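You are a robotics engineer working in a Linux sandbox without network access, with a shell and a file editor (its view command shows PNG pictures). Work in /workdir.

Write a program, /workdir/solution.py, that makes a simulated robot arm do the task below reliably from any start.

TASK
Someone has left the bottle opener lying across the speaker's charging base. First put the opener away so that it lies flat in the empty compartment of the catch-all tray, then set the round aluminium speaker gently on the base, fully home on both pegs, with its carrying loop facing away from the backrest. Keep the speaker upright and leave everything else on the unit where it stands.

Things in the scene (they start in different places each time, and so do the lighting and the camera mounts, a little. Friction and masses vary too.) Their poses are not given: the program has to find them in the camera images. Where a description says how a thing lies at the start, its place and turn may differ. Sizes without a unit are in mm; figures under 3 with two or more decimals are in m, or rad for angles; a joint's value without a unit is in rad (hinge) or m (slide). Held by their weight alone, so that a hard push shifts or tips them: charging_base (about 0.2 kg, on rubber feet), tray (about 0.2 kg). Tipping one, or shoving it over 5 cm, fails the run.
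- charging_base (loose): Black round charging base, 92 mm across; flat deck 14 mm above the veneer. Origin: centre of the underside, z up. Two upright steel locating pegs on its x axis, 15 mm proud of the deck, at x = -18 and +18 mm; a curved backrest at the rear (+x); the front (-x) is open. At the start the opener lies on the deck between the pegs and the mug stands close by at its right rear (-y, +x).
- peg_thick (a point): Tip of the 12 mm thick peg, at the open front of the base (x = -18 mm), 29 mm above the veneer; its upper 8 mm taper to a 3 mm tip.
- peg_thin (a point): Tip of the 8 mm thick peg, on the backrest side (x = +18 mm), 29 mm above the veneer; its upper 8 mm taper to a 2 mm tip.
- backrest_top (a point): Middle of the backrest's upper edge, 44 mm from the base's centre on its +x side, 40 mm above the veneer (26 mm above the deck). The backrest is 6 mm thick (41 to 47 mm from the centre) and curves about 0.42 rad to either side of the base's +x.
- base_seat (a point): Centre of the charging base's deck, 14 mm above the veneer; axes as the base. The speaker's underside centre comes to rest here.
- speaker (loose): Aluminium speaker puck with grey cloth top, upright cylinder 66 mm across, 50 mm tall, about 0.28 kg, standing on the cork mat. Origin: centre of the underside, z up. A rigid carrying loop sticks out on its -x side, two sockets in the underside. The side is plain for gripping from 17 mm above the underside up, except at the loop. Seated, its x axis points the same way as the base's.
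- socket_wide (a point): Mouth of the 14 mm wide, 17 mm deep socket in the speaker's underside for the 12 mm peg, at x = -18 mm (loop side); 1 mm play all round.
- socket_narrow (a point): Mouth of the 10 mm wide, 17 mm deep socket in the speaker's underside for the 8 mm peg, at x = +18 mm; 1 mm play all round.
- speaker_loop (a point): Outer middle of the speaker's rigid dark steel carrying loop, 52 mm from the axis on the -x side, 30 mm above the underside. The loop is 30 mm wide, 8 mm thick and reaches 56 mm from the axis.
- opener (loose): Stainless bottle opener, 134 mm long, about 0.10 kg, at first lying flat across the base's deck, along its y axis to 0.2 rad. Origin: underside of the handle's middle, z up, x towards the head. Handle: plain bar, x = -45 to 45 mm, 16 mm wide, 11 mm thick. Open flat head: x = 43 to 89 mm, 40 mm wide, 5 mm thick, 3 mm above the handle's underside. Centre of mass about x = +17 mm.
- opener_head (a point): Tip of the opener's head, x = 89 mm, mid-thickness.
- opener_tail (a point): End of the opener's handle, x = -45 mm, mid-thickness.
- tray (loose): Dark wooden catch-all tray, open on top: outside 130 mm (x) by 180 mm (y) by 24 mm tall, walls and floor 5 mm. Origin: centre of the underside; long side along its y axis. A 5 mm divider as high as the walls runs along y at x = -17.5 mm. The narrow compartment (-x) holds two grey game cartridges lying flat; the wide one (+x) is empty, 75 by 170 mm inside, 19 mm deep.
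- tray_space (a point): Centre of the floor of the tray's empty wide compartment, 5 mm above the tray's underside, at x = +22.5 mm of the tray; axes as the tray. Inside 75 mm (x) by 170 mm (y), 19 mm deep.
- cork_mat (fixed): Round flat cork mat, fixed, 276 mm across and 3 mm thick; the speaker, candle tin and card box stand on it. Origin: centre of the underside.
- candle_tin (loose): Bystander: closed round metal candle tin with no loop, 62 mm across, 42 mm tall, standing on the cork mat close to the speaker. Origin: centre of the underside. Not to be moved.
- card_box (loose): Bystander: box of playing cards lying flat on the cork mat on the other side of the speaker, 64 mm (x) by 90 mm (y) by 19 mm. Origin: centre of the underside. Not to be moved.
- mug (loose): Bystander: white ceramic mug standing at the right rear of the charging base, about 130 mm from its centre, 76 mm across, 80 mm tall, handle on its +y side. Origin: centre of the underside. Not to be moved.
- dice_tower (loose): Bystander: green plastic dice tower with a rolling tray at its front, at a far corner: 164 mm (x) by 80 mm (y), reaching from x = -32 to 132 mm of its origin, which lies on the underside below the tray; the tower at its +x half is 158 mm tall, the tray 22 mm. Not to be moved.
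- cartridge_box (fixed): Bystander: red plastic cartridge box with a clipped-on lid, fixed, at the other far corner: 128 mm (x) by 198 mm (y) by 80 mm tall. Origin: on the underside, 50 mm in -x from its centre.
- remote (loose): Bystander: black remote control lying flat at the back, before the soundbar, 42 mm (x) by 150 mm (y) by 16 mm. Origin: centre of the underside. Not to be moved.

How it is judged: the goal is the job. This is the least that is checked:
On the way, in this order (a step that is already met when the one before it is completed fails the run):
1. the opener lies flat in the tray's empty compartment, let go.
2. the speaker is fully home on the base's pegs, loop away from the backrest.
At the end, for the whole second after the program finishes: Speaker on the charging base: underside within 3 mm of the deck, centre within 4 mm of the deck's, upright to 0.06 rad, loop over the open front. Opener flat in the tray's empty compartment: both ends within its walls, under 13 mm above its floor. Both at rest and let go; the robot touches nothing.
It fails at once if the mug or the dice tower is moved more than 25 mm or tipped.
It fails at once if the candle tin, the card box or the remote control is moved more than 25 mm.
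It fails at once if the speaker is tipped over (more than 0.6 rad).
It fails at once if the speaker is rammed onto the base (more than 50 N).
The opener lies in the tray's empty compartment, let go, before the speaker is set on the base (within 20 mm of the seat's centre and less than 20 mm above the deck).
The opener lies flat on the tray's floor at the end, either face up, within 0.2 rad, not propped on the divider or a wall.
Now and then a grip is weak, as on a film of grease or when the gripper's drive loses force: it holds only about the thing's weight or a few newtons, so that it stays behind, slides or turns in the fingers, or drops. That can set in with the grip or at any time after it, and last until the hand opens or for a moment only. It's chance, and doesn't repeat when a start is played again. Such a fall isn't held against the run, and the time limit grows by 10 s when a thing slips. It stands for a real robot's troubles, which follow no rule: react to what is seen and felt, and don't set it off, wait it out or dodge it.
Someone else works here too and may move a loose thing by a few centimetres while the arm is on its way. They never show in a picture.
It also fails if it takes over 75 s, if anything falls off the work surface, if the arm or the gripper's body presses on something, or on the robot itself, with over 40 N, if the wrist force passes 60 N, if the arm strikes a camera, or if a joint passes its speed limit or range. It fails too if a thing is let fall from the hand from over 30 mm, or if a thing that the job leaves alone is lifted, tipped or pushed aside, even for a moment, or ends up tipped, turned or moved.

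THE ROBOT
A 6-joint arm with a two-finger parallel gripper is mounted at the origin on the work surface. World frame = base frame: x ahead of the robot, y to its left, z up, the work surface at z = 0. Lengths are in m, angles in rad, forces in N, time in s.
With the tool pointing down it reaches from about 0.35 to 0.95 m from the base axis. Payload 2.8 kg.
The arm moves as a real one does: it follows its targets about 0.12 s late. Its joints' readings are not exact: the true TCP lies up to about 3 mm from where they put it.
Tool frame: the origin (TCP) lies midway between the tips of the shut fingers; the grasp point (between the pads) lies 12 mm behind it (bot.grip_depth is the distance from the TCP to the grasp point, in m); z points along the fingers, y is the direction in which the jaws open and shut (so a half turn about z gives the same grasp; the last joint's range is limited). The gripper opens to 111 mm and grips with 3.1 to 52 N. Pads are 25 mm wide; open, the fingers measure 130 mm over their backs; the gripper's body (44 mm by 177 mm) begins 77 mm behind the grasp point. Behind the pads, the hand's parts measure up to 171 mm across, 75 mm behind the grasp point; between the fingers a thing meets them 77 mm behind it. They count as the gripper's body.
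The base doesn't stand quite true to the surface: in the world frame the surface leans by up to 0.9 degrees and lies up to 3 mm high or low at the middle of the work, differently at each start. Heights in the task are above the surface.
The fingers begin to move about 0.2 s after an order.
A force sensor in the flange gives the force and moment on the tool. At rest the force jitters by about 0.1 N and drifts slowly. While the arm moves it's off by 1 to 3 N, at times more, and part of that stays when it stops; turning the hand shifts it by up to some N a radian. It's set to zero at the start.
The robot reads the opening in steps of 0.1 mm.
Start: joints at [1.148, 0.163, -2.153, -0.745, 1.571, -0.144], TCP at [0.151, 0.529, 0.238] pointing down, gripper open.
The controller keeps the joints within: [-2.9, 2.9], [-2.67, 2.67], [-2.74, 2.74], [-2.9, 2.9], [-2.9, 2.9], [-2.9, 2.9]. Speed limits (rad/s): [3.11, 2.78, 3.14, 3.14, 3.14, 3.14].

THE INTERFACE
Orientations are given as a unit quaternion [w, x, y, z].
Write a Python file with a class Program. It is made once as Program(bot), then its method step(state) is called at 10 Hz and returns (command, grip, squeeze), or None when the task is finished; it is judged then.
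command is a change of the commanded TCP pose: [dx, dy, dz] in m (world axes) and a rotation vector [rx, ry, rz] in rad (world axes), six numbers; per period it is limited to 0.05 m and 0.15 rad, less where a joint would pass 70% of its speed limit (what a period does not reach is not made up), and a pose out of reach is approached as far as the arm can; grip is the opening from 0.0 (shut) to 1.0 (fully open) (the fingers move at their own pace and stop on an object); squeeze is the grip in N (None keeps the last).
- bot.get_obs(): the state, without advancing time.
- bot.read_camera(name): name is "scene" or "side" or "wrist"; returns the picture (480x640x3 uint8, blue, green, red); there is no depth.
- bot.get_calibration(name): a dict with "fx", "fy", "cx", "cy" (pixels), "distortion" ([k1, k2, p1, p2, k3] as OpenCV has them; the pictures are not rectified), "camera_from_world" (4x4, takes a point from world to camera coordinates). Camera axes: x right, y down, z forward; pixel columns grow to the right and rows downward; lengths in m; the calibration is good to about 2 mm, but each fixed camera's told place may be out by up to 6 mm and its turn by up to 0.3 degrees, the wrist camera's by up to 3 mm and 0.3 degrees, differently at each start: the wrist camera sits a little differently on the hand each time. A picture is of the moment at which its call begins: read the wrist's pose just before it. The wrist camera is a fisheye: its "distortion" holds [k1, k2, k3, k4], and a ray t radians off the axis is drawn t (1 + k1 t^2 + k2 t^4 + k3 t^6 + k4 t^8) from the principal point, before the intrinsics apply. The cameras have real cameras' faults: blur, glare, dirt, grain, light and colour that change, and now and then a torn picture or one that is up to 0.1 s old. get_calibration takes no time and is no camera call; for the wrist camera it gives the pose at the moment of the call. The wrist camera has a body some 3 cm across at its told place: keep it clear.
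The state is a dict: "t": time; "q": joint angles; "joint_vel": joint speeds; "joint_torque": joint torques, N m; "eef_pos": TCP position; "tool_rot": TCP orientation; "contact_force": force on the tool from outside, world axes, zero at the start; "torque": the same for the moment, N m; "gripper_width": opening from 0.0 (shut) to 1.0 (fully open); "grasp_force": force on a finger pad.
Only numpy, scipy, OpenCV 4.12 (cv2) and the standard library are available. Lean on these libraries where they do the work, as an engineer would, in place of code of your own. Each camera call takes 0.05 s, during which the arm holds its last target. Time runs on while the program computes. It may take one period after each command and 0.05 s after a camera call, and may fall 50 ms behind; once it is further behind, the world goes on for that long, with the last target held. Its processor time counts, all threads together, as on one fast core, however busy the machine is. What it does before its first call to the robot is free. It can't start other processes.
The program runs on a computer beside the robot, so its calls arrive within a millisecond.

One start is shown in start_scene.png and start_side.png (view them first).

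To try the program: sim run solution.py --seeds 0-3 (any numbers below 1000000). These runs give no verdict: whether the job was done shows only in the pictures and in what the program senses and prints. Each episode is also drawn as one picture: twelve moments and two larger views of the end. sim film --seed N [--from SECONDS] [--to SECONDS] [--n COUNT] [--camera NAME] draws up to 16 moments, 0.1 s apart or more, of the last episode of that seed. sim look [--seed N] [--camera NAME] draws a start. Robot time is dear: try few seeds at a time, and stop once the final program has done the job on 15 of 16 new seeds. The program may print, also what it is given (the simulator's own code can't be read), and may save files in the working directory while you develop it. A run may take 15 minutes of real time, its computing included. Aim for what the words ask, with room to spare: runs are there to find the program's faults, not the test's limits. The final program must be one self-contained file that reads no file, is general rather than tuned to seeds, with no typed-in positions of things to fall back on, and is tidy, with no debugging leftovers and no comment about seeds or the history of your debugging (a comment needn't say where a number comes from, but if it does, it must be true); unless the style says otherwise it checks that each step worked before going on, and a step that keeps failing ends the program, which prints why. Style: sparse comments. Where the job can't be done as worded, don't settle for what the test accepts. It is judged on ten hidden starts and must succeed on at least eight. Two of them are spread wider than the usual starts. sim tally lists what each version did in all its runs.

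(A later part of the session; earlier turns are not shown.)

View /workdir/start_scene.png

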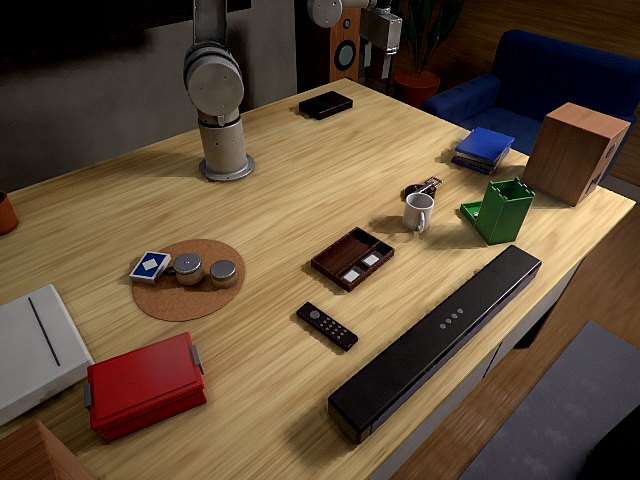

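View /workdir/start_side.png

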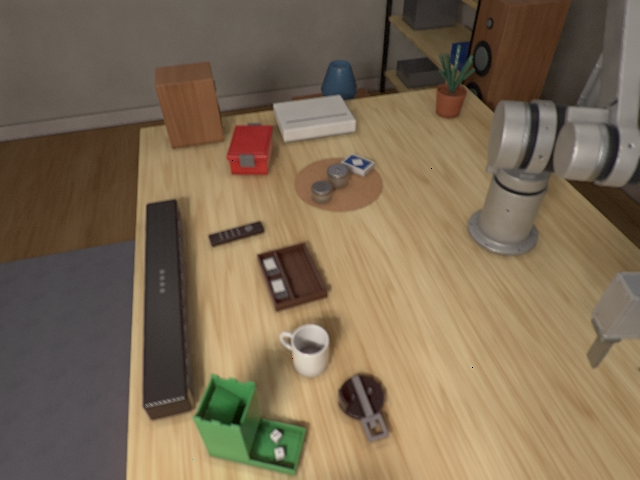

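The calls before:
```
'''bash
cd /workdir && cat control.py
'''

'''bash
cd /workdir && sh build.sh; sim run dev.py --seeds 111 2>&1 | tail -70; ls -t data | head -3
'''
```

```text


# ---------------------------------------------------------------- the arm's ways

PERIOD, CAMERA_TIME = 0.1, 0.05
OPEN, PAD = 111 * MM, 25 * MM
NEAREST = 0.4  # keeps the elbow off its limit
WRIST_LIMIT = 2.8
FINGERTIP = 3 * MM  # the fingers touch a surface with the TCP this far above it
MARGIN = 22 * MM


def heading(x, y):
    """The hand's yaw at which the last joint is in the middle of its range."""
    return np.arctan2(y, x) - np.arcsin(0.08 / np.hypot(x, y))


def wrist_turn(goal):
    return wrap(goal[3] - heading(*goal[:2]))


def wrist_strain(goal):
    return 10 * max(abs(wrist_turn(goal)) - (WRIST_LIMIT - 0.25), 0)


def as_goal(T):
    return np.r_[T[:3, 3], yaw_of(T)]


def clearances(xy, discs):
    return np.linalg.norm(xy[..., None, :] - discs[:, :2], axis=-1) - discs[:, 2]


def plan(start, goal, discs, radius, lowest, hang, shy):
    """Waypoints (radius, bearing, z, wrist turn) round or over the discs.

    What moves is `radius` wide and reaches `hang` below the fingertips. `shy` weighs
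    passing above a thing against a longer way.
    """
    a, b = (np.array([np.hypot(*g[:2]), np.arctan2(g[1], g[0]), g[2], wrist_turn(g)]) for g in (start, goal))
    s = np.linspace(0, 1, 30)
    line = a + s[:, None] * (b - a)
    bends = np.linspace(-1, 1, 13) * min(0.18, 0.5 * np.linalg.norm((goal - start)[:2]))
    radii = np.array([line[:, 0] + p * np.sin(PI * s) + q * np.sin(2 * PI * s) for p in bends for q in bends[3:-3]])
    radii = np.clip(radii, min(a[0], b[0], NEAREST), max(a[0], b[0], 0.7))
    xy = radii[..., None] * np.c_[np.cos(line[:, 1]), np.sin(line[:, 1])]
    below = np.max((clearances(xy, discs) < radius) * discs[:, 3], axis=-1, initial=0)
    steps = np.linalg.norm(np.diff(xy, axis=1), axis=-1)
    k = np.argmin(np.sum(steps * (1 + shy * below[:, 1:]), axis=1))
    needed = np.maximum(np.maximum(below[k] + MARGIN, lowest) + hang, np.minimum(line[:, 2], goal[2]))
    way = np.r_[0, np.cumsum(steps[k])]
    line[:, 0] = radii[k]
    line[:, 2] = np.max(needed - 0.4 * np.maximum(np.abs(way[:, None] - way) - 0.03, 0), axis=1)
    line[:, 2] = np.maximum(line[:, 2], start[2] - 0.6 * way)
    return np.vstack([a, line, b])


def timed(waypoints, speed, period):
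    """Hand poses (x, y, z, yaw), one per period, that pass smoothly through the waypoints."""
    r, bearing, z, turn = np.diff(waypoints, axis=0).T
    level = np.hypot(r, bearing * waypoints[1:, 0])
    spans = np.max([level / speed, np.abs(z) / (0.5 * speed),
                    np.abs(turn) / 1.6, np.abs(turn + bearing) / 0.12 * period], axis=0)
    clock = np.r_[0, np.cumsum(spans + 1e-6)]
    ticks = np.arange(-0.3, clock[-1] + 0.3, 0.01)
    dense = np.array([np.interp(ticks, clock, column) for column in waypoints.T])
    dense = uniform_filter1d(dense, 35, mode="nearest")
    picks = np.searchsorted(ticks, np.arange(period - 0.175, clock[-1] + 0.175, period))
    r, bearing, z, turn = np.c_[dense[:, picks], waypoints[-1]]
    x, y = r * np.cos(bearing), r * np.sin(bearing)
    return np.c_[x, y, z, turn + heading(x, y)]


class Setback(Exception):
    """A step did not work and may be tried again."""


class Load:
    """The thing in the hand: its pose in the hand frame, and how it looked when gripped."""

    def __init__(self, name, guess, view, width):
        self.name, self.width = name, width
        self.shape, turn = {"opener": (OPENER, 0.1), "speaker": (SPEAKER_TOP, 1e-4)}[name]
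        self.home = fit(self.shape, [view], guess, dz=0.3 * MM, turn=turn, windows=(6, 4, 2, 2))[0]
        self.in_hand = self.gripped = np.linalg.inv(view.hand) @ self.home
        self.tracked = self.looked = self.measure(view, self.gripped)[0]

    def measure(self, view, start):
        T, score = fit(self.shape, [view], view.hand @ start, tilt=(0.01, 0.1), turn=0.01, windows=(4, 2, 2))
        return np.linalg.inv(view.hand) @ T, score

    def slip(self):
        """How far it has slid and turned in the fingers."""
        moved = self.tracked @ np.linalg.inv(self.looked)
        return np.linalg.norm(moved[:3, 3]), tilt_of(moved)

    def track(self, view, widely=False):
        """Follow it in the picture; False if it can't be made out.

        One picture tells depth poorly, so a plain slide down the pads is preferred to a free fit.
        """
        if self.name == "opener":
            slides, pitches, least_turn = [0], np.arange(-1.5, 1.55, 0.1), 0.15
        else:
            slides, pitches, least_turn = np.arange(0, 27 if widely else 13, 1.5) * MM, np.linspace(-0.4, 0.4, 9), 0.08
        options = [pose(0, 0, -dz) @ self.looked for dz in slides]
        scores = [agreement(self.shape, view, view.hand @ T) for T in options]
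        k = np.argmax(scores) if max(scores) > scores[0] + 0.06 else 0
        starts = [options[k], self.tracked]
        if widely and scores[k] < 0.45:
            starts += [nudged(np.eye(4), [0, 0, 0, 0, p, 0]) @ T for p in pitches for T in options[::3]]
        free, score = max((self.measure(view, start) for start in starts), key=lambda f: f[1])
        if score > max(0.4, scores[k] / 0.65) and tilt_of(free @ np.linalg.inv(self.looked)) > least_turn:
            self.tracked = free
        elif scores[k] > 0.25:
            self.tracked = options[k]
        else:
            return False
        self.in_hand = self.tracked @ np.linalg.inv(self.looked) @ self.gripped
        return True

    def ends(self):
        return apply(self.in_hand, [(-0.045, 0, 0), (0.089, 0, 0)] if self.name == "opener" else [(0, 0, 0)])

    def hang(self):
        if self.name == "opener" and self.slip()[1] > 0.15:
            return np.linalg.norm(self.ends(), axis=1).max()
        return -self.ends()[:, 2].min()

    def radius(self):
        return 0.015 + (np.linalg.norm(self.ends(), axis=1).max() if self.name == "opener" else 0.057)

    def box(self):
        if self.name == "opener":
            x = self.ends()[:, 0]
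            return (x.min() - 0.004, -0.024, -self.hang()), (x.max() + 0.004, 0.024, 0.014)
        return (-0.035, -0.035, -self.hang()), (0.035, 0.035, 0.052 - self.hang())


class Arm:
    """Motion, grip and sight. The generators yield one robot command per period."""

    def __init__(self, bot):
        self.bot = bot
        self.state = bot.get_obs()
        self.target = as_goal(hand_pose(self.state))
        self.opening, self.squeeze = OPEN, 20.0
        self.load = self.touched_at = None
        from_hand = np.array(bot.get_calibration("wrist")["camera_from_world"]) @ self.hand
        self.camera = np.linalg.inv(from_hand)[:2, 3]

    @property
    def hand(self):
        return hand_pose(self.state)

    @property
    def width(self):
        return self.state["gripper_width"] * OPEN

    @property
    def force(self):
        return np.array(self.state["contact_force"])

    def weak(self):
        return self.state["grasp_force"] < 0.5 * self.squeeze

    def turn_to(self, goal):
        return abs(wrist_turn(goal) - wrist_turn(self.target))

    def send(self, target=None, trim=(0, 0, 0, 0, 0, 0)):
        """Move the target; `trim` is the share of the arm's standing error to be made up, by axis."""
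        target = self.target if target is None else np.array(target)
        error = np.r_[self.target[:3] - self.hand[:3, 3],
                      Rotation.from_matrix((pose(*self.target) @ np.linalg.inv(self.hand))[:3, :3]).as_rotvec()]
        change = np.r_[target[:3] - self.target[:3], 0, 0, wrap(target[3] - self.target[3])]
        self.target = target
        yield change + error * trim, self.opening / OPEN, self.squeeze

    def settle(self):
        for i in range(8):
            yield from self.send()
            if i and np.abs(self.state["joint_vel"]).max() < 0.02:
                break
        if np.linalg.norm(self.hand[:3, 3] - self.target[:3]) > 4 * MM:
            self.target = as_goal(self.hand)  # the controller dropped part of the way

    def glide(self, goal, speed=0.2):
        """A short straight move."""
        start = self.target
        turn = wrist_turn(goal) + heading(*goal[:2]) - wrist_turn(start) - heading(*start[:2])
        change = np.r_[goal[:3] - start[:3], turn]
        count = int(np.ceil(1.5 * max(np.linalg.norm(change[:3]) / speed, abs(change[3]) / 1.2) / PERIOD)) + 1
        for s in np.arange(1, count + 1) / count:
            yield from self.send(start + change * s * s * (3 - 2 * s))

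    def shift_to(self, goal):
        yield from self.glide(np.r_[goal[:2], self.target[2], goal[3]])

    def rise(self, dz, speed=0.15):
        yield from self.glide(self.target + [0, 0, dz, 0], speed)

    def true_up(self):
        yield from self.send(trim=[0.8] * 6)
        yield from self.settle()

    def lower(self, z, beyond=0.0, slow_from=14 * MM, limit=3.0):
        """Go down to z and `beyond`, ever more slowly. True if a contact stopped it."""
        rest, overrun = [self.force], 0
        while overrun < 2:
            push = self.force - np.median(rest[-6:], axis=0)
            height = self.target[2] - z
            quick = height > slow_from + 1e-6
            if push[2] > limit + 2 * quick:
                yield from self.ease_off(self.force[2] - push[2] + limit - 1)
                return True
            if self.hand[2, 3] - z > max(slow_from - 4 * MM, 0):
                rest.append(self.force)
            overrun += height < 1e-6 - beyond
            speed = 0.05 if quick else 0.012 if min(height, self.hand[2, 3] - z) > 4 * MM else 0.007
            height = max(height - speed * PERIOD, slow_from if quick else -beyond)
            yield from self.send(np.r_[self.target[:2], z + height, self.target[3]], trim=[0.15, 0.15, 0, 0, 0, 0.15])
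        return False

    def ease_off(self, force):
        """Raise the target until the sticky joints give and the upward force is down to `force`."""
        self.touched_at = self.hand[2, 3]
        for dz in np.arange(1.5, 6, 0.8) * MM:
            yield from self.send(np.r_[self.target[:2], self.touched_at + dz, self.target[3]])
            if self.force[2] < force:
                break
        yield from self.send(np.r_[self.target[:2], self.touched_at + min(dz, 1.5 * MM), self.target[3]])

    def close(self, squeeze):
        self.opening, self.squeeze = 0.0, squeeze
        for i in range(20):
            before = self.width
            yield from self.send()
            if i >= 3 and abs(self.width - before) < 0.3 * MM:
                break

    def open(self, opening):
        self.opening, self.load = opening, None
        for _ in range(15):
            if abs(self.width - opening) < 2 * MM:
                break
            yield from self.send()

    def fixed_view(self, name):
        return View(self.picture(name, 3), self.bot.get_calibration(name))

    def picture(self, name, frames):
        """The median of three frames is rid of a torn or stale one."""
        if frames == 1:
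            return self.bot.read_camera(name)
        a, b, c = (self.bot.read_camera(name) for _ in range(3))
        return np.maximum(np.minimum(a, b), np.minimum(np.maximum(a, b), c))

    def view(self, frames=3, past_load=False):
        image = self.picture("wrist", frames)
        self.state = self.bot.get_obs()
        inner, outer = self.width / 2 - 2 * MM, self.width / 2 + 13 * MM
        boxes = [((-0.025, -0.09, 0.087), (0.025, 0.09, 0.13)),
                 ((-0.016, inner, -0.003), (0.016, outer, 0.09)), ((-0.016, -outer, -0.003), (0.016, -inner, 0.09))]
        if past_load:
            boxes.append(self.load.box())
        return View(image, self.bot.get_calibration("wrist"), self.hand, boxes)


# ---------------------------------------------------------------- the job

DECK, PEG_HEIGHT = 14 * MM, 15 * MM
TRAY_SPACE = np.array([22.5, 0, 5]) * MM
OPENER_MIDDLE, OPENER_BALANCE = np.array([22, 0, 0]) * MM, 17 * MM
SPOTTERS = {"opener": spot_opener, "speaker": spot_speaker, "base": spot_base, "tray": spot_tray}
GOOD_FIT = 0.42
# Discs that cover each thing: x, y, radius, height in mm.
FOOTPRINTS = {"base": [(0, 0, 47, 40)], "mug": [(0, 0, 62, 82)], "tin": [(0, 0, 32, 43)],
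              "speaker": [(0, 0, 34, 51), (-42, 0, 16, 35)], "mat": [(0, 0, 140, 8)],
              "cards": [(0, y, 42, 20) for y in (-20, 20)],
              "tray": [(x, y, 42, 24) for x in (-32, 32) for y in (-60, 0, 60)],
              "remote": [(0, y, 32, 17) for y in (-50, 0, 50)]}


def finger_outline(opening):
    """Points round both fingertips, in the hand frame."""
    return np.array([(x, side * (opening / 2 + y * MM), 0)
                     for x in np.linspace(-PAD / 2, PAD / 2, 5) for y in (0, 3, 6, 10) for side in (-1, 1)])


class Program:
    def __init__(self, bot):
        self.arm = Arm(bot)
        self.things, self.tall = {}, []
        self.sighted = set()
        self.finger_room = 7 * MM  # wanted beside the pads at the opener
        self.script = self.run()

    def step(self, state):
        self.arm.state = state
        return next(self.script, None)

    def run(self):
        yield from self.look_around()
        for job, attempt in (("put the opener away", self.stow_opener), ("seat the speaker", self.seat_speaker)):
            for _ in range(5):
                try:
                    yield from attempt()
                    break
                except Setback as setback:
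                    print(f"{self.arm.state['t']:.1f} s: {setback}")
                    yield from self.back_off()
            else:
                print(f"Giving up: five tries to {job} failed.")
                return
        print("Done: the opener is in the tray and the speaker is on its base.")

    # -- finding things

    def look_around(self):
        views = [self.arm.fixed_view("scene"), self.arm.fixed_view("side")]
        yield from self.travel(np.array([0.48, 0.0, 0.3, 0.0]))
        views.append(self.arm.view())
        self.things, self.tall = survey(views), tall_things(views)

    def discs(self, left_out=None):
        rows = list(self.tall)
        for name, T in self.things.items():
            if name != left_out:
                rows += [(*apply(T, (x * MM, y * MM, 0))[:2], r * MM, max(T[2, 3], 0) + h * MM)
                         for x, y, r, h in FOOTPRINTS.get(name, ())]
        return np.reshape(rows, (-1, 4))

    def above(self, xy, z, yaw):
        """The hand's goal that puts the wrist camera above a point."""
        at = xy - pose(0, 0, 0, yaw)[:2, :2] @ self.arm.camera
        at *= max(1, NEAREST / np.linalg.norm(at))
        turn = np.clip(wrap(yaw - heading(*at)), -WRIST_LIMIT, WRIST_LIMIT)
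        return np.r_[at, z, heading(*at) + turn]

    def sight(self, name, view, reach):
        T, score = SPOTTERS[name](view, self.things[name], reach)
        if score < GOOD_FIT:
            return False
        self.things[name] = T
        self.sighted.add(name)
        return True

    def find(self, name, centre, yaw_for, reach=0.07):
        """Look at a thing from straight above its `centre`, with the hand at yaw_for()."""
< truncated lines 350-388 >
...turn self.arm.width > self.arm.load.width - 4 * MM

    def check_grip(self):
        if self.arm.weak():
            raise Setback(f"the grip on the {self.arm.load.name} has gone weak")

    def check_load(self):
        """Look closely at the load, with the arm at rest."""
        load = self.arm.load
        if not (self.holding() and load.track(self.arm.view(), widely=True)):
            raise Setback(f"the {load.name} has slipped")
        slid, turned = load.slip()
        if load.name == "speaker" and (slid > 10 * MM or turned > 0.08 or tilt_of(load.looked) > 0.14):
            raise Setback("the speaker no longer sits true in the fingers")

    def carry(self, goal, watch=True):
        """Take the load to a goal, low and round things, and stop if it shifts in the fingers."""
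        arm, load = self.arm, self.arm.load
        radius = load.radius()
        for _ in range(6):
            hang, doubts = load.hang(), 0
            discs = self.discs(load.name)
            tallest = discs[clearances(goal[:2], discs) < radius - 0.03, 3].max(initial=0)
            end = np.r_[goal[:2], max(goal[2], tallest + hang + 5 * MM), goal[3]]
            way = plan(arm.target, end, discs, radius, lowest=0.04, hang=hang, shy=40)
            for target in timed(way, 0.3, PERIOD + watch * CAMERA_TIME):
                yield from arm.send(target)
                if self.holding():
                    self.things[load.name] = pose(*as_goal(arm.hand @ load.in_hand))
                if watch:
                    steady = not arm.weak() and load.track(arm.view(1)) and load.hang() < hang + 7 * MM
                    doubts = 0 if steady else doubts + 1
                    if doubts == 2:
                        break
            yield from arm.settle()
            if watch:
                self.check_load()
                self.check_grip()
            if doubts < 2:
                return
        raise Setback(f"the {load.name} keeps shifting in the fingers")

    def hover_over(self, name, shape, centre, goal):
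        """Measure a thing from above and again from goal(), with the load in hand; False if it moved."""
        arm = self.arm
        xy = apply(self.things[name], centre)[:2]
        yield from self.carry(self.above(xy, *goal()[2:]))
        views = [arm.view(past_load=True)]
        if not self.sight(name, views[0], 0.07):
            raise Setback(f"the {name} can't be made out")
        if np.linalg.norm(apply(self.things[name], centre)[:2] - xy) > 0.03:
            return False
        yield from arm.glide(np.r_[goal()[:2], max(goal()[2], arm.target[2]), goal()[3]])
        yield from arm.settle()
        views.append(arm.view(past_load=True))
        if not self.confirm(name, shape, views, turn=0.02):
            return False
        self.check_load()
        yield from arm.shift_to(goal())
        return True

    def grip(self, name, squeeze, width):
        """Close on a thing that stands between the fingers, and lift it clear."""
        arm = self.arm
        yield from arm.close(squeeze)
        if abs(arm.width - width) > 4 * MM:
            raise Setback(f"the fingers missed the {name}")
        arm.load = Load(name, self.things[name], arm.view(), arm.width)
        yield from arm.rise(0.03, 0.1)
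        yield from arm.settle()
        self.check_load()
        self.check_grip()

    def set_down(self, level, doubt=18 * MM):
        """Lower the load on to a surface at `level`, or up to `doubt` higher, and let go."""
        arm, load = self.arm, self.arm.load
        end = min(load.ends(), key=lambda p: p[2])
        if load.name == "opener" and load.slip()[1] > 0.15:
            # Stand its low end on the surface, then swing it flat about that end in a light grip.
            flat = apply(load.gripped @ np.linalg.inv(load.in_hand), end)
            length, side = abs(flat[0]), np.sign(flat[0])
            over = pose(*arm.target[:2], level + 4 * MM, arm.target[3])
            angle = np.arctan2(-end[2], side * end[0])
            swing = [as_goal(over @ pose(side * length * (1 - np.cos(a)), 0, length * np.sin(a)))
                     for a in np.linspace(angle, min(angle, 0.25), 2 + int(angle / 0.08))]
            yield from arm.shift_to(swing[0])
            arm.squeeze = 4.0
            yield from arm.lower(swing[0][2], slow_from=6 * MM)
            for target in swing[1:]:
                yield from arm.send(target)
            yield from arm.settle()
            load.in_hand = load.gripped
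        rest = level - load.in_hand[2, 3]
        yield from arm.lower(rest, 12 * MM, doubt)
        self.things[load.name] = pose(*as_goal(arm.hand @ load.in_hand))
        yield from arm.open(load.width + 16 * MM)

    def clear_spot(self, load):
        """The nearest place on the bare surface where a thing can be set down and gripped again."""
        here = self.arm.target[:2]
        spots = plane(here, (20, 20), 0, 0.015).reshape(-1, 3)[:, :2]
        free = clearances(spots, self.discs(load.name)).min(1) > 0.075
        free &= (np.linalg.norm(spots, axis=1) > NEAREST) & (spots[:, 0] < 0.7) & (np.abs(spots[:, 1]) < 0.45)
        return spots[np.argmin(np.linalg.norm(spots - here, axis=1) + ~free)]

    def back_off(self):
        """Free the hand after a setback, setting down whatever it still holds."""
        arm, load = self.arm, self.arm.load
        if load and self.holding():
            level, base = load.home[2, 3], self.things["base"]
            if gap(arm.hand @ load.gripped, load.home) > 8 * MM or gap(load.home, base) < 0.08:
                xy, level = self.clear_spot(load), base[2, 3]
                goal = np.r_[xy, level + load.hang() + 0.03, heading(*xy) + wrist_turn(arm.target)]
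                yield from self.carry(goal, watch=False)
            if self.holding():
                yield from self.set_down(level, 0.028)
        if load:
            self.things[load.name][2, 3] = self.things["base"][2, 3] + 5 * MM
        if arm.opening == 0:
            yield from arm.open(arm.width + 14 * MM)
        yield from arm.rise(max(0.08 - arm.target[2], 0))

    # -- the opener

    def opener_grasp(self):
        """The hand's pose at the handle: near the centre of mass, with the fingers clear of things."""
        opener = self.things["opener"]
        walls = np.vstack([TRAY_OUTLINE.xy * (0.96, 0.97), [(-0.0175, y) for y in np.arange(-0.085, 0.09, 0.008)]])
        posts = [("base", -0.018, 0, 0.006), ("base", 0.018, 0, 0.004)]
        posts += [("base", 0.044 * np.cos(a), 0.044 * np.sin(a), 0.003) for a in np.linspace(-0.42, 0.42, 7)]
        posts += [("tray", x, y, 0.003) for x, y in walls]
        posts += [("tin", 0, 0, 0.031), ("speaker", 0, 0, 0.033), ("mug", 0, 0, 0.04)]
        discs = np.array([(*apply(self.things[name], (x, y, 0))[:2], r) for name, x, y, r in posts])

        def cost(x):
            fingers = apply(opener @ pose(x, 0, 0), finger_outline(0.024))
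            to_head = 43 * MM - PAD / 2 - x
            room = min(clearances(fingers[:, :2], discs).min(), to_head, self.finger_room)
            return 0.05 * abs(x - OPENER_BALANCE) - room

        at = apply(opener, (min(np.arange(-32, 27) * MM, key=cost), 0, FINGERTIP + 1.5 * MM))
        head_in_view, tail_in_view = np.r_[at, yaw_of(opener)], np.r_[at, yaw_of(opener) + PI]
        return min(head_in_view, tail_in_view,
                   key=lambda g: wrist_strain(g) + 0.3 * self.arm.turn_to(g) + 0.8 * (g is tail_in_view))

    def opener_stowed(self):
        T = np.linalg.inv(self.things["tray"] @ pose(*TRAY_SPACE)) @ self.things["opener"]
        corners = apply(T, np.array([(-45, -8, 0), (-45, 8, 0), (89, -20, 0), (89, 20, 0)]) * MM)
        return np.all(np.abs(corners) < np.array([38.5, 86, 16]) * MM)

    def stow_opener(self):
        arm, things = self.arm, self.things
        arm.opening = 36 * MM
        views = [(yield from self.find("opener", OPENER_MIDDLE, lambda: self.opener_grasp()[3]))]
        for name, near in (("base", 0.1), ("tray", 0.14)):
            if gap(things["opener"], things[name]) < near and not self.sight(name, views[0], 0.06):
                yield from self.find(name, (0, 0, 0), lambda: heading(*things[name][:2, 3]))
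                views = [(yield from self.find("opener", OPENER_MIDDLE, lambda: self.opener_grasp()[3]))]
        if self.opener_stowed():
            return
        yield from self.pick_opener(views)
        yield from self.place_opener()
        view = yield from self.find("opener", OPENER_MIDDLE, lambda: arm.target[3], 0.03)
        if not (self.sight("tray", view, 0.02) and self.opener_stowed()):
            raise Setback("the opener does not lie flat in the compartment")

    def pick_opener(self, views):
        arm, things = self.arm, self.things
        yield from arm.glide(self.opener_grasp() + [0, 0, 0.04, 0])
        yield from arm.settle()
        views.append(arm.view())
        seen = things["opener"]
        on_deck = gap(seen @ pose(OPENER_BALANCE, 0, 0), things["base"]) < 0.04
        if on_deck:
            things["base"] = fit(BASE, views, things["base"], turn=0.02)[0]
            things["opener"] = pose(*seen[:2, 3], things["base"][2, 3] + DECK, yaw_of(seen))
            on_deck = self.confirm("opener", OPENER, views, dz=0.1 * MM)
        if not on_deck:
            things["opener"] = triangulate_opener(views, seen)
            if not self.confirm("opener", OPENER, views, dz=0.1 * MM):
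                things["opener"] = seen
                raise Setback("the opener has moved")
        grasp = self.opener_grasp()
        yield from arm.shift_to(grasp)
        yield from arm.lower(grasp[2], 0 if on_deck else 9 * MM)
        if arm.hand[2, 3] > grasp[2] + 8 * MM:
            self.finger_room += 3 * MM
            raise Setback("the fingers met something above the opener's handle")
        yield from self.grip("opener", 25.0, 16 * MM)

    def place_opener(self):
        arm, things = self.arm, self.things

        def over_tray():
            hand = pose(*-OPENER_MIDDLE) @ np.linalg.inv(pose(*as_goal(arm.load.gripped)))
            options = [as_goal(things["tray"] @ pose(*TRAY_SPACE) @ pose(0, 0, 0.05, turn) @ hand)
                       for turn in (-PI / 2, PI / 2)]
            return min(options, key=lambda g: arm.turn_to(g) + 3 * wrist_strain(g))

        for _ in range(4):
            if (yield from self.hover_over("tray", TRAY, TRAY_SPACE, over_tray)):
                break
        else:
            raise Setback("the tray does not stay put")
        yield from self.set_down(things["tray"][2, 3] + TRAY_SPACE[2])
        yield from arm.rise(0.03)

    # -- the speaker

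    def speaker_grasp(self):
        """The hand's pose at the speaker: camera opposite the loop, as far as the tin and the wrist allow."""
        speaker, tin = self.things["speaker"], self.things["tin"]

        def cost(turn):
            T = speaker @ pose(0, 0, 0, turn)
            room = np.linalg.norm(apply(T, finger_outline(0.082))[:, :2] - tin[:2, 3], axis=1).min() - 0.031
            strain = wrist_strain(as_goal(T)) + wrist_strain(as_goal(self.things["base"] @ pose(0, 0, 0, turn)))
            return abs(turn) - 100 * min(room, 0.012) + strain + 0.15 * self.arm.turn_to(as_goal(T))

        return as_goal(speaker @ pose(0, 0, 24 * MM + FINGERTIP, min(np.linspace(-0.55, 0.55, 23), key=cost)))

    def speaker_seated(self, view):
        if gap(self.things["speaker"], self.things["base"]) > 0.06:
            return False
        rim = search(BASE_DISC, [view], self.things["base"][:2, 3], 0.04, self.things["base"][2, 3])[0][0]
        starts = [self.things["base"], rim @ pose(0, 0, 0, yaw_of(self.things["base"]))]
        self.things["base"] = best_fit(BASE, [view], starts, [0], dz=2 * MM, turn=0.1)[0]
        T = np.linalg.inv(self.things["base"] @ pose(0, 0, DECK)) @ self.things["speaker"]
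        return np.linalg.norm(T[:2, 3]) < 3.5 * MM and T[2, 3] < 7 * MM and abs(yaw_of(T)) < 0.2

    def seat_speaker(self):
        arm, things = self.arm, self.things
        arm.opening = 82 * MM

        def yaw_for():
            return self.speaker_grasp()[3] if "speaker" in self.sighted else heading(*things["speaker"][:2, 3])

        views = [(yield from self.find("speaker", (0, 0, 0), yaw_for, 0.12))]
        if self.speaker_seated(views[0]):
            return
        yield from self.pick_speaker(views)
        yield from self.mate()
        yield from arm.open(84 * MM)
        yield from arm.rise(0.04)
        view = yield from self.find("speaker", (0, 0, 0), lambda: arm.target[3], 0.02)
        if not self.speaker_seated(view):
            raise Setback("the speaker is not home on the base")

    def pick_speaker(self, views):
        arm, things = self.arm, self.things
        if gap(things["tin"], things["speaker"]) < 0.15:
            cans = search(TIN, views, things["speaker"][:2, 3], 0.14, things["speaker"][2, 3], step=2 * MM, count=4)
            things["tin"] = next((T for T, _ in cans if gap(T, things["speaker"]) > 0.06), things["tin"])
        yield from arm.glide(self.speaker_grasp() + [0, 0, 0.042, 0])
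        yield from arm.settle()
        views.append(arm.view())
        if not self.confirm("speaker", SPEAKER, views):
            raise Setback("the speaker has moved")
        grasp = np.r_[self.speaker_grasp()[:3], arm.target[3]]
        yield from arm.shift_to(grasp)
        if (yield from arm.lower(grasp[2], slow_from=0, limit=5.0)):
            raise Setback("the fingers met something on the way down to the speaker")
        yield from self.grip("speaker", 40.0, 66 * MM)

    def mate(self):
        """Bring the held speaker on to the pegs and down to the deck."""
        arm, things, load = self.arm, self.things, self.arm.load

        def over_base(height):
            return as_goal(things["base"] @ pose(0, 0, DECK + height) @ np.linalg.inv(pose(*as_goal(load.in_hand))))

        hover = 34 * MM
        for miss in np.array([(0, 0), (0, 0), (3, 0), (-3, 0), (0, 3), (0, -3)]) * MM:
            if not (yield from self.hover_over("base", BASE, (0, 0, 0), lambda: over_base(hover) + [*miss, 0, 0])):
                continue
            yield from arm.true_up()
            seat = over_base(0)[2]
            touched = yield from arm.lower(seat, 8 * MM, PEG_HEIGHT + 5 * MM, limit=5.5)
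            reached = arm.touched_at if touched else arm.hand[2, 3]
            if self.holding():
                load.track(arm.view(), widely=True)
            # This low, both pegs are in their sockets, and the speaker's weight takes it the rest of the way.
            if reached < over_base(PEG_HEIGHT - 5 * MM)[2] or not self.holding():
                things["speaker"] = things["base"] @ pose(0, 0, DECK)
                return
            yield from arm.rise(over_base(hover)[2] - arm.target[2], 0.08)
            yield from arm.settle()
            self.check_load()
        raise Setback("the speaker does not go on to the pegs")
```

```text
seed 111: stopped at 75.00 s: out of time (75.0 s, 9.6 s of it while the program computed)
  peaks (forces smoothed over 0.04 s; joint_speed as a share of its limit): {'wrist_N': 6.22, 'joint_speed': 0.51}
  printed:
    log 225759_308640
    4.8 spot opener v3 (512.6 -338.0 17.8 | 102.1 t0.0) 0.64
    4.8 spot base v3 (515.5 -349.4 2.2 | 9.4 t0.0) 0.72
    6.2 confirm opener v4 True (513.4 -338.1 16.5 | 101.1 t0.0) 0.68 -> (513.2 -337.9 16.7 | 101.9 t0.0)
    8.7 lower False z 22.0 (expected 21.2) peak [1.5 1.  1.4]
    9.4 grip opener v5 (-16.9 -0.8 -5.2 | -0.2 t0.1) (-16.9 -0.5 -3.3 | -0.4 t1.0) w15.7
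    14.0 spot tray v28 (510.9 43.0 0.2 | 77.8 t0.0) 0.66
    15.3 confirm tray v29 True (509.5 42.4 -0.8 | 78.0 t0.0) 0.54 -> (510.8 42.9 0.3 | 77.8 t0.0)
    18.9 lower True z 11.3 (expected 10.6) peak [0.8 1.5 7.2]
    21.1 spot opener v31 (495.2 71.5 3.1 | -12.1 t0.0) 0.78
    21.1 spot tray v31 (509.8 42.8 -1.0 | 77.8 t0.0) 0.64
    22.7 spot speaker v32 (456.2 364.2 1.1 | -105.2 t0.0) 0.27
    24.1 spot speaker v33 (453.8 336.1 5.4 | -113.5 t0.0) 0.29
    25.7 spot speaker v34 (368.3 310.5 1.6 | -54.0 t0.0) 0.27
    27.1 spot speaker v35 (450.4 337.0 12.3 | -121.7 t0.0) 0.31
    28.8 spot speaker v36 (368.8 310.0 0.5 | -53.3 t0.0) 0.26
    30.2 spot speaker v37 (453.2 336.5 4.5 | -122.3 t0.0) 0.30
    31.8 spot speaker v38 (368.4 310.9 2.6 | -53.7 t0.0) 0.26
    33.3 spot speaker v39 (453.7 335.4 1.9 | -85.0 t0.0) 0.28
    33.3 s: the speaker can't be made out
    35.1 spot speaker v40 (456.4 364.9 2.4 | -111.6 t0.0) 0.28
    36.6 spot speaker v41 (452.4 336.5 6.0 | -122.5 t0.0) 0.29
    38.3 spot speaker v42 (368.3 310.6 0.9 | -53.4 t0.0) 0.26
    39.8 spot speaker v43 (451.0 336.9 11.1 | -120.8 t0.0) 0.30
    41.5 spot speaker v44 (368.3 310.0 0.7 | -53.9 t0.0) 0.25
    42.8 spot speaker v45 (450.7 336.8 11.7 | -120.8 t0.0) 0.30
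    44.6 spot speaker v46 (368.2 310.7 1.9 | -53.9 t0.0) 0.25
    46.1 spot speaker v47 (451.7 337.2 9.9 | -119.1 t0.0) 0.29
    46.1 s: the speaker can't be made out
    47.9 spot speaker v48 (454.5 362.4 -7.3 | -83.6 t0.0) 0.27
    49.4 spot speaker v49 (453.3 336.1 5.0 | -121.4 t0.0) 0.30
    51.0 spot speaker v50 (368.6 310.5 3.4 | -53.9 t0.0) 0.24
    52.4 spot speaker v51 (452.0 336.6 8.9 | -113.8 t0.0) 0.28
    54.0 spot speaker v52 (368.4 310.4 1.2 | -53.6 t0.0) 0.25
    55.4 spot speaker v53 (455.1 333.9 -3.1 | -84.7 t0.0) 0.28
    57.1 spot speaker v54 (368.1 310.4 2.8 | -54.4 t0.0) 0.25
    58.5 spot speaker v55 (454.4 333.8 -0.9 | -85.0 t0.0) 0.30
    58.5 s: the speaker can't be made out
    60.1 spot speaker v56 (455.2 364.9 4.9 | -113.3 t0.0) 0.26
    61.7 spot speaker v57 (453.5 335.8 4.2 | -122.2 t0.0) 0.31
    63.3 spot speaker v58 (368.7 310.4 0.7 | -53.2 t0.0) 0.25
    64.7 spot speaker v59 (454.4 333.8 -1.4 | -85.2 t0.0) 0.30
    66.3 spot speaker v60 (368.3 310.5 0.8 | -53.7 t0.0) 0.25
    67.7 spot speaker v61 (453.2 335.7 3.5 | -122.9 t0.0) 0.30
    69.4 spot speaker v62 (368.6 306.7 -7.7 | -54.5 t0.0) 0.25
    70.8 spot speaker v63 (455.4 334.6 -2.0 | -83.7 t0.0) 0.30
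    70.8 s: the speaker can't be made out
    72.6 spot speaker v64 (456.2 364.8 2.8 | -112.4 t0.0) 0.28
    74.1 spot speaker v65 (452.9 336.6 5.3 | -122.1 t0.0) 0.31
seed 111 drawn, picture: /workdir/pics/film_51_111.png
1 run
r225759_308640.pkl.1
r225759_308640.pkl
r225090_334842.pkl.1
```

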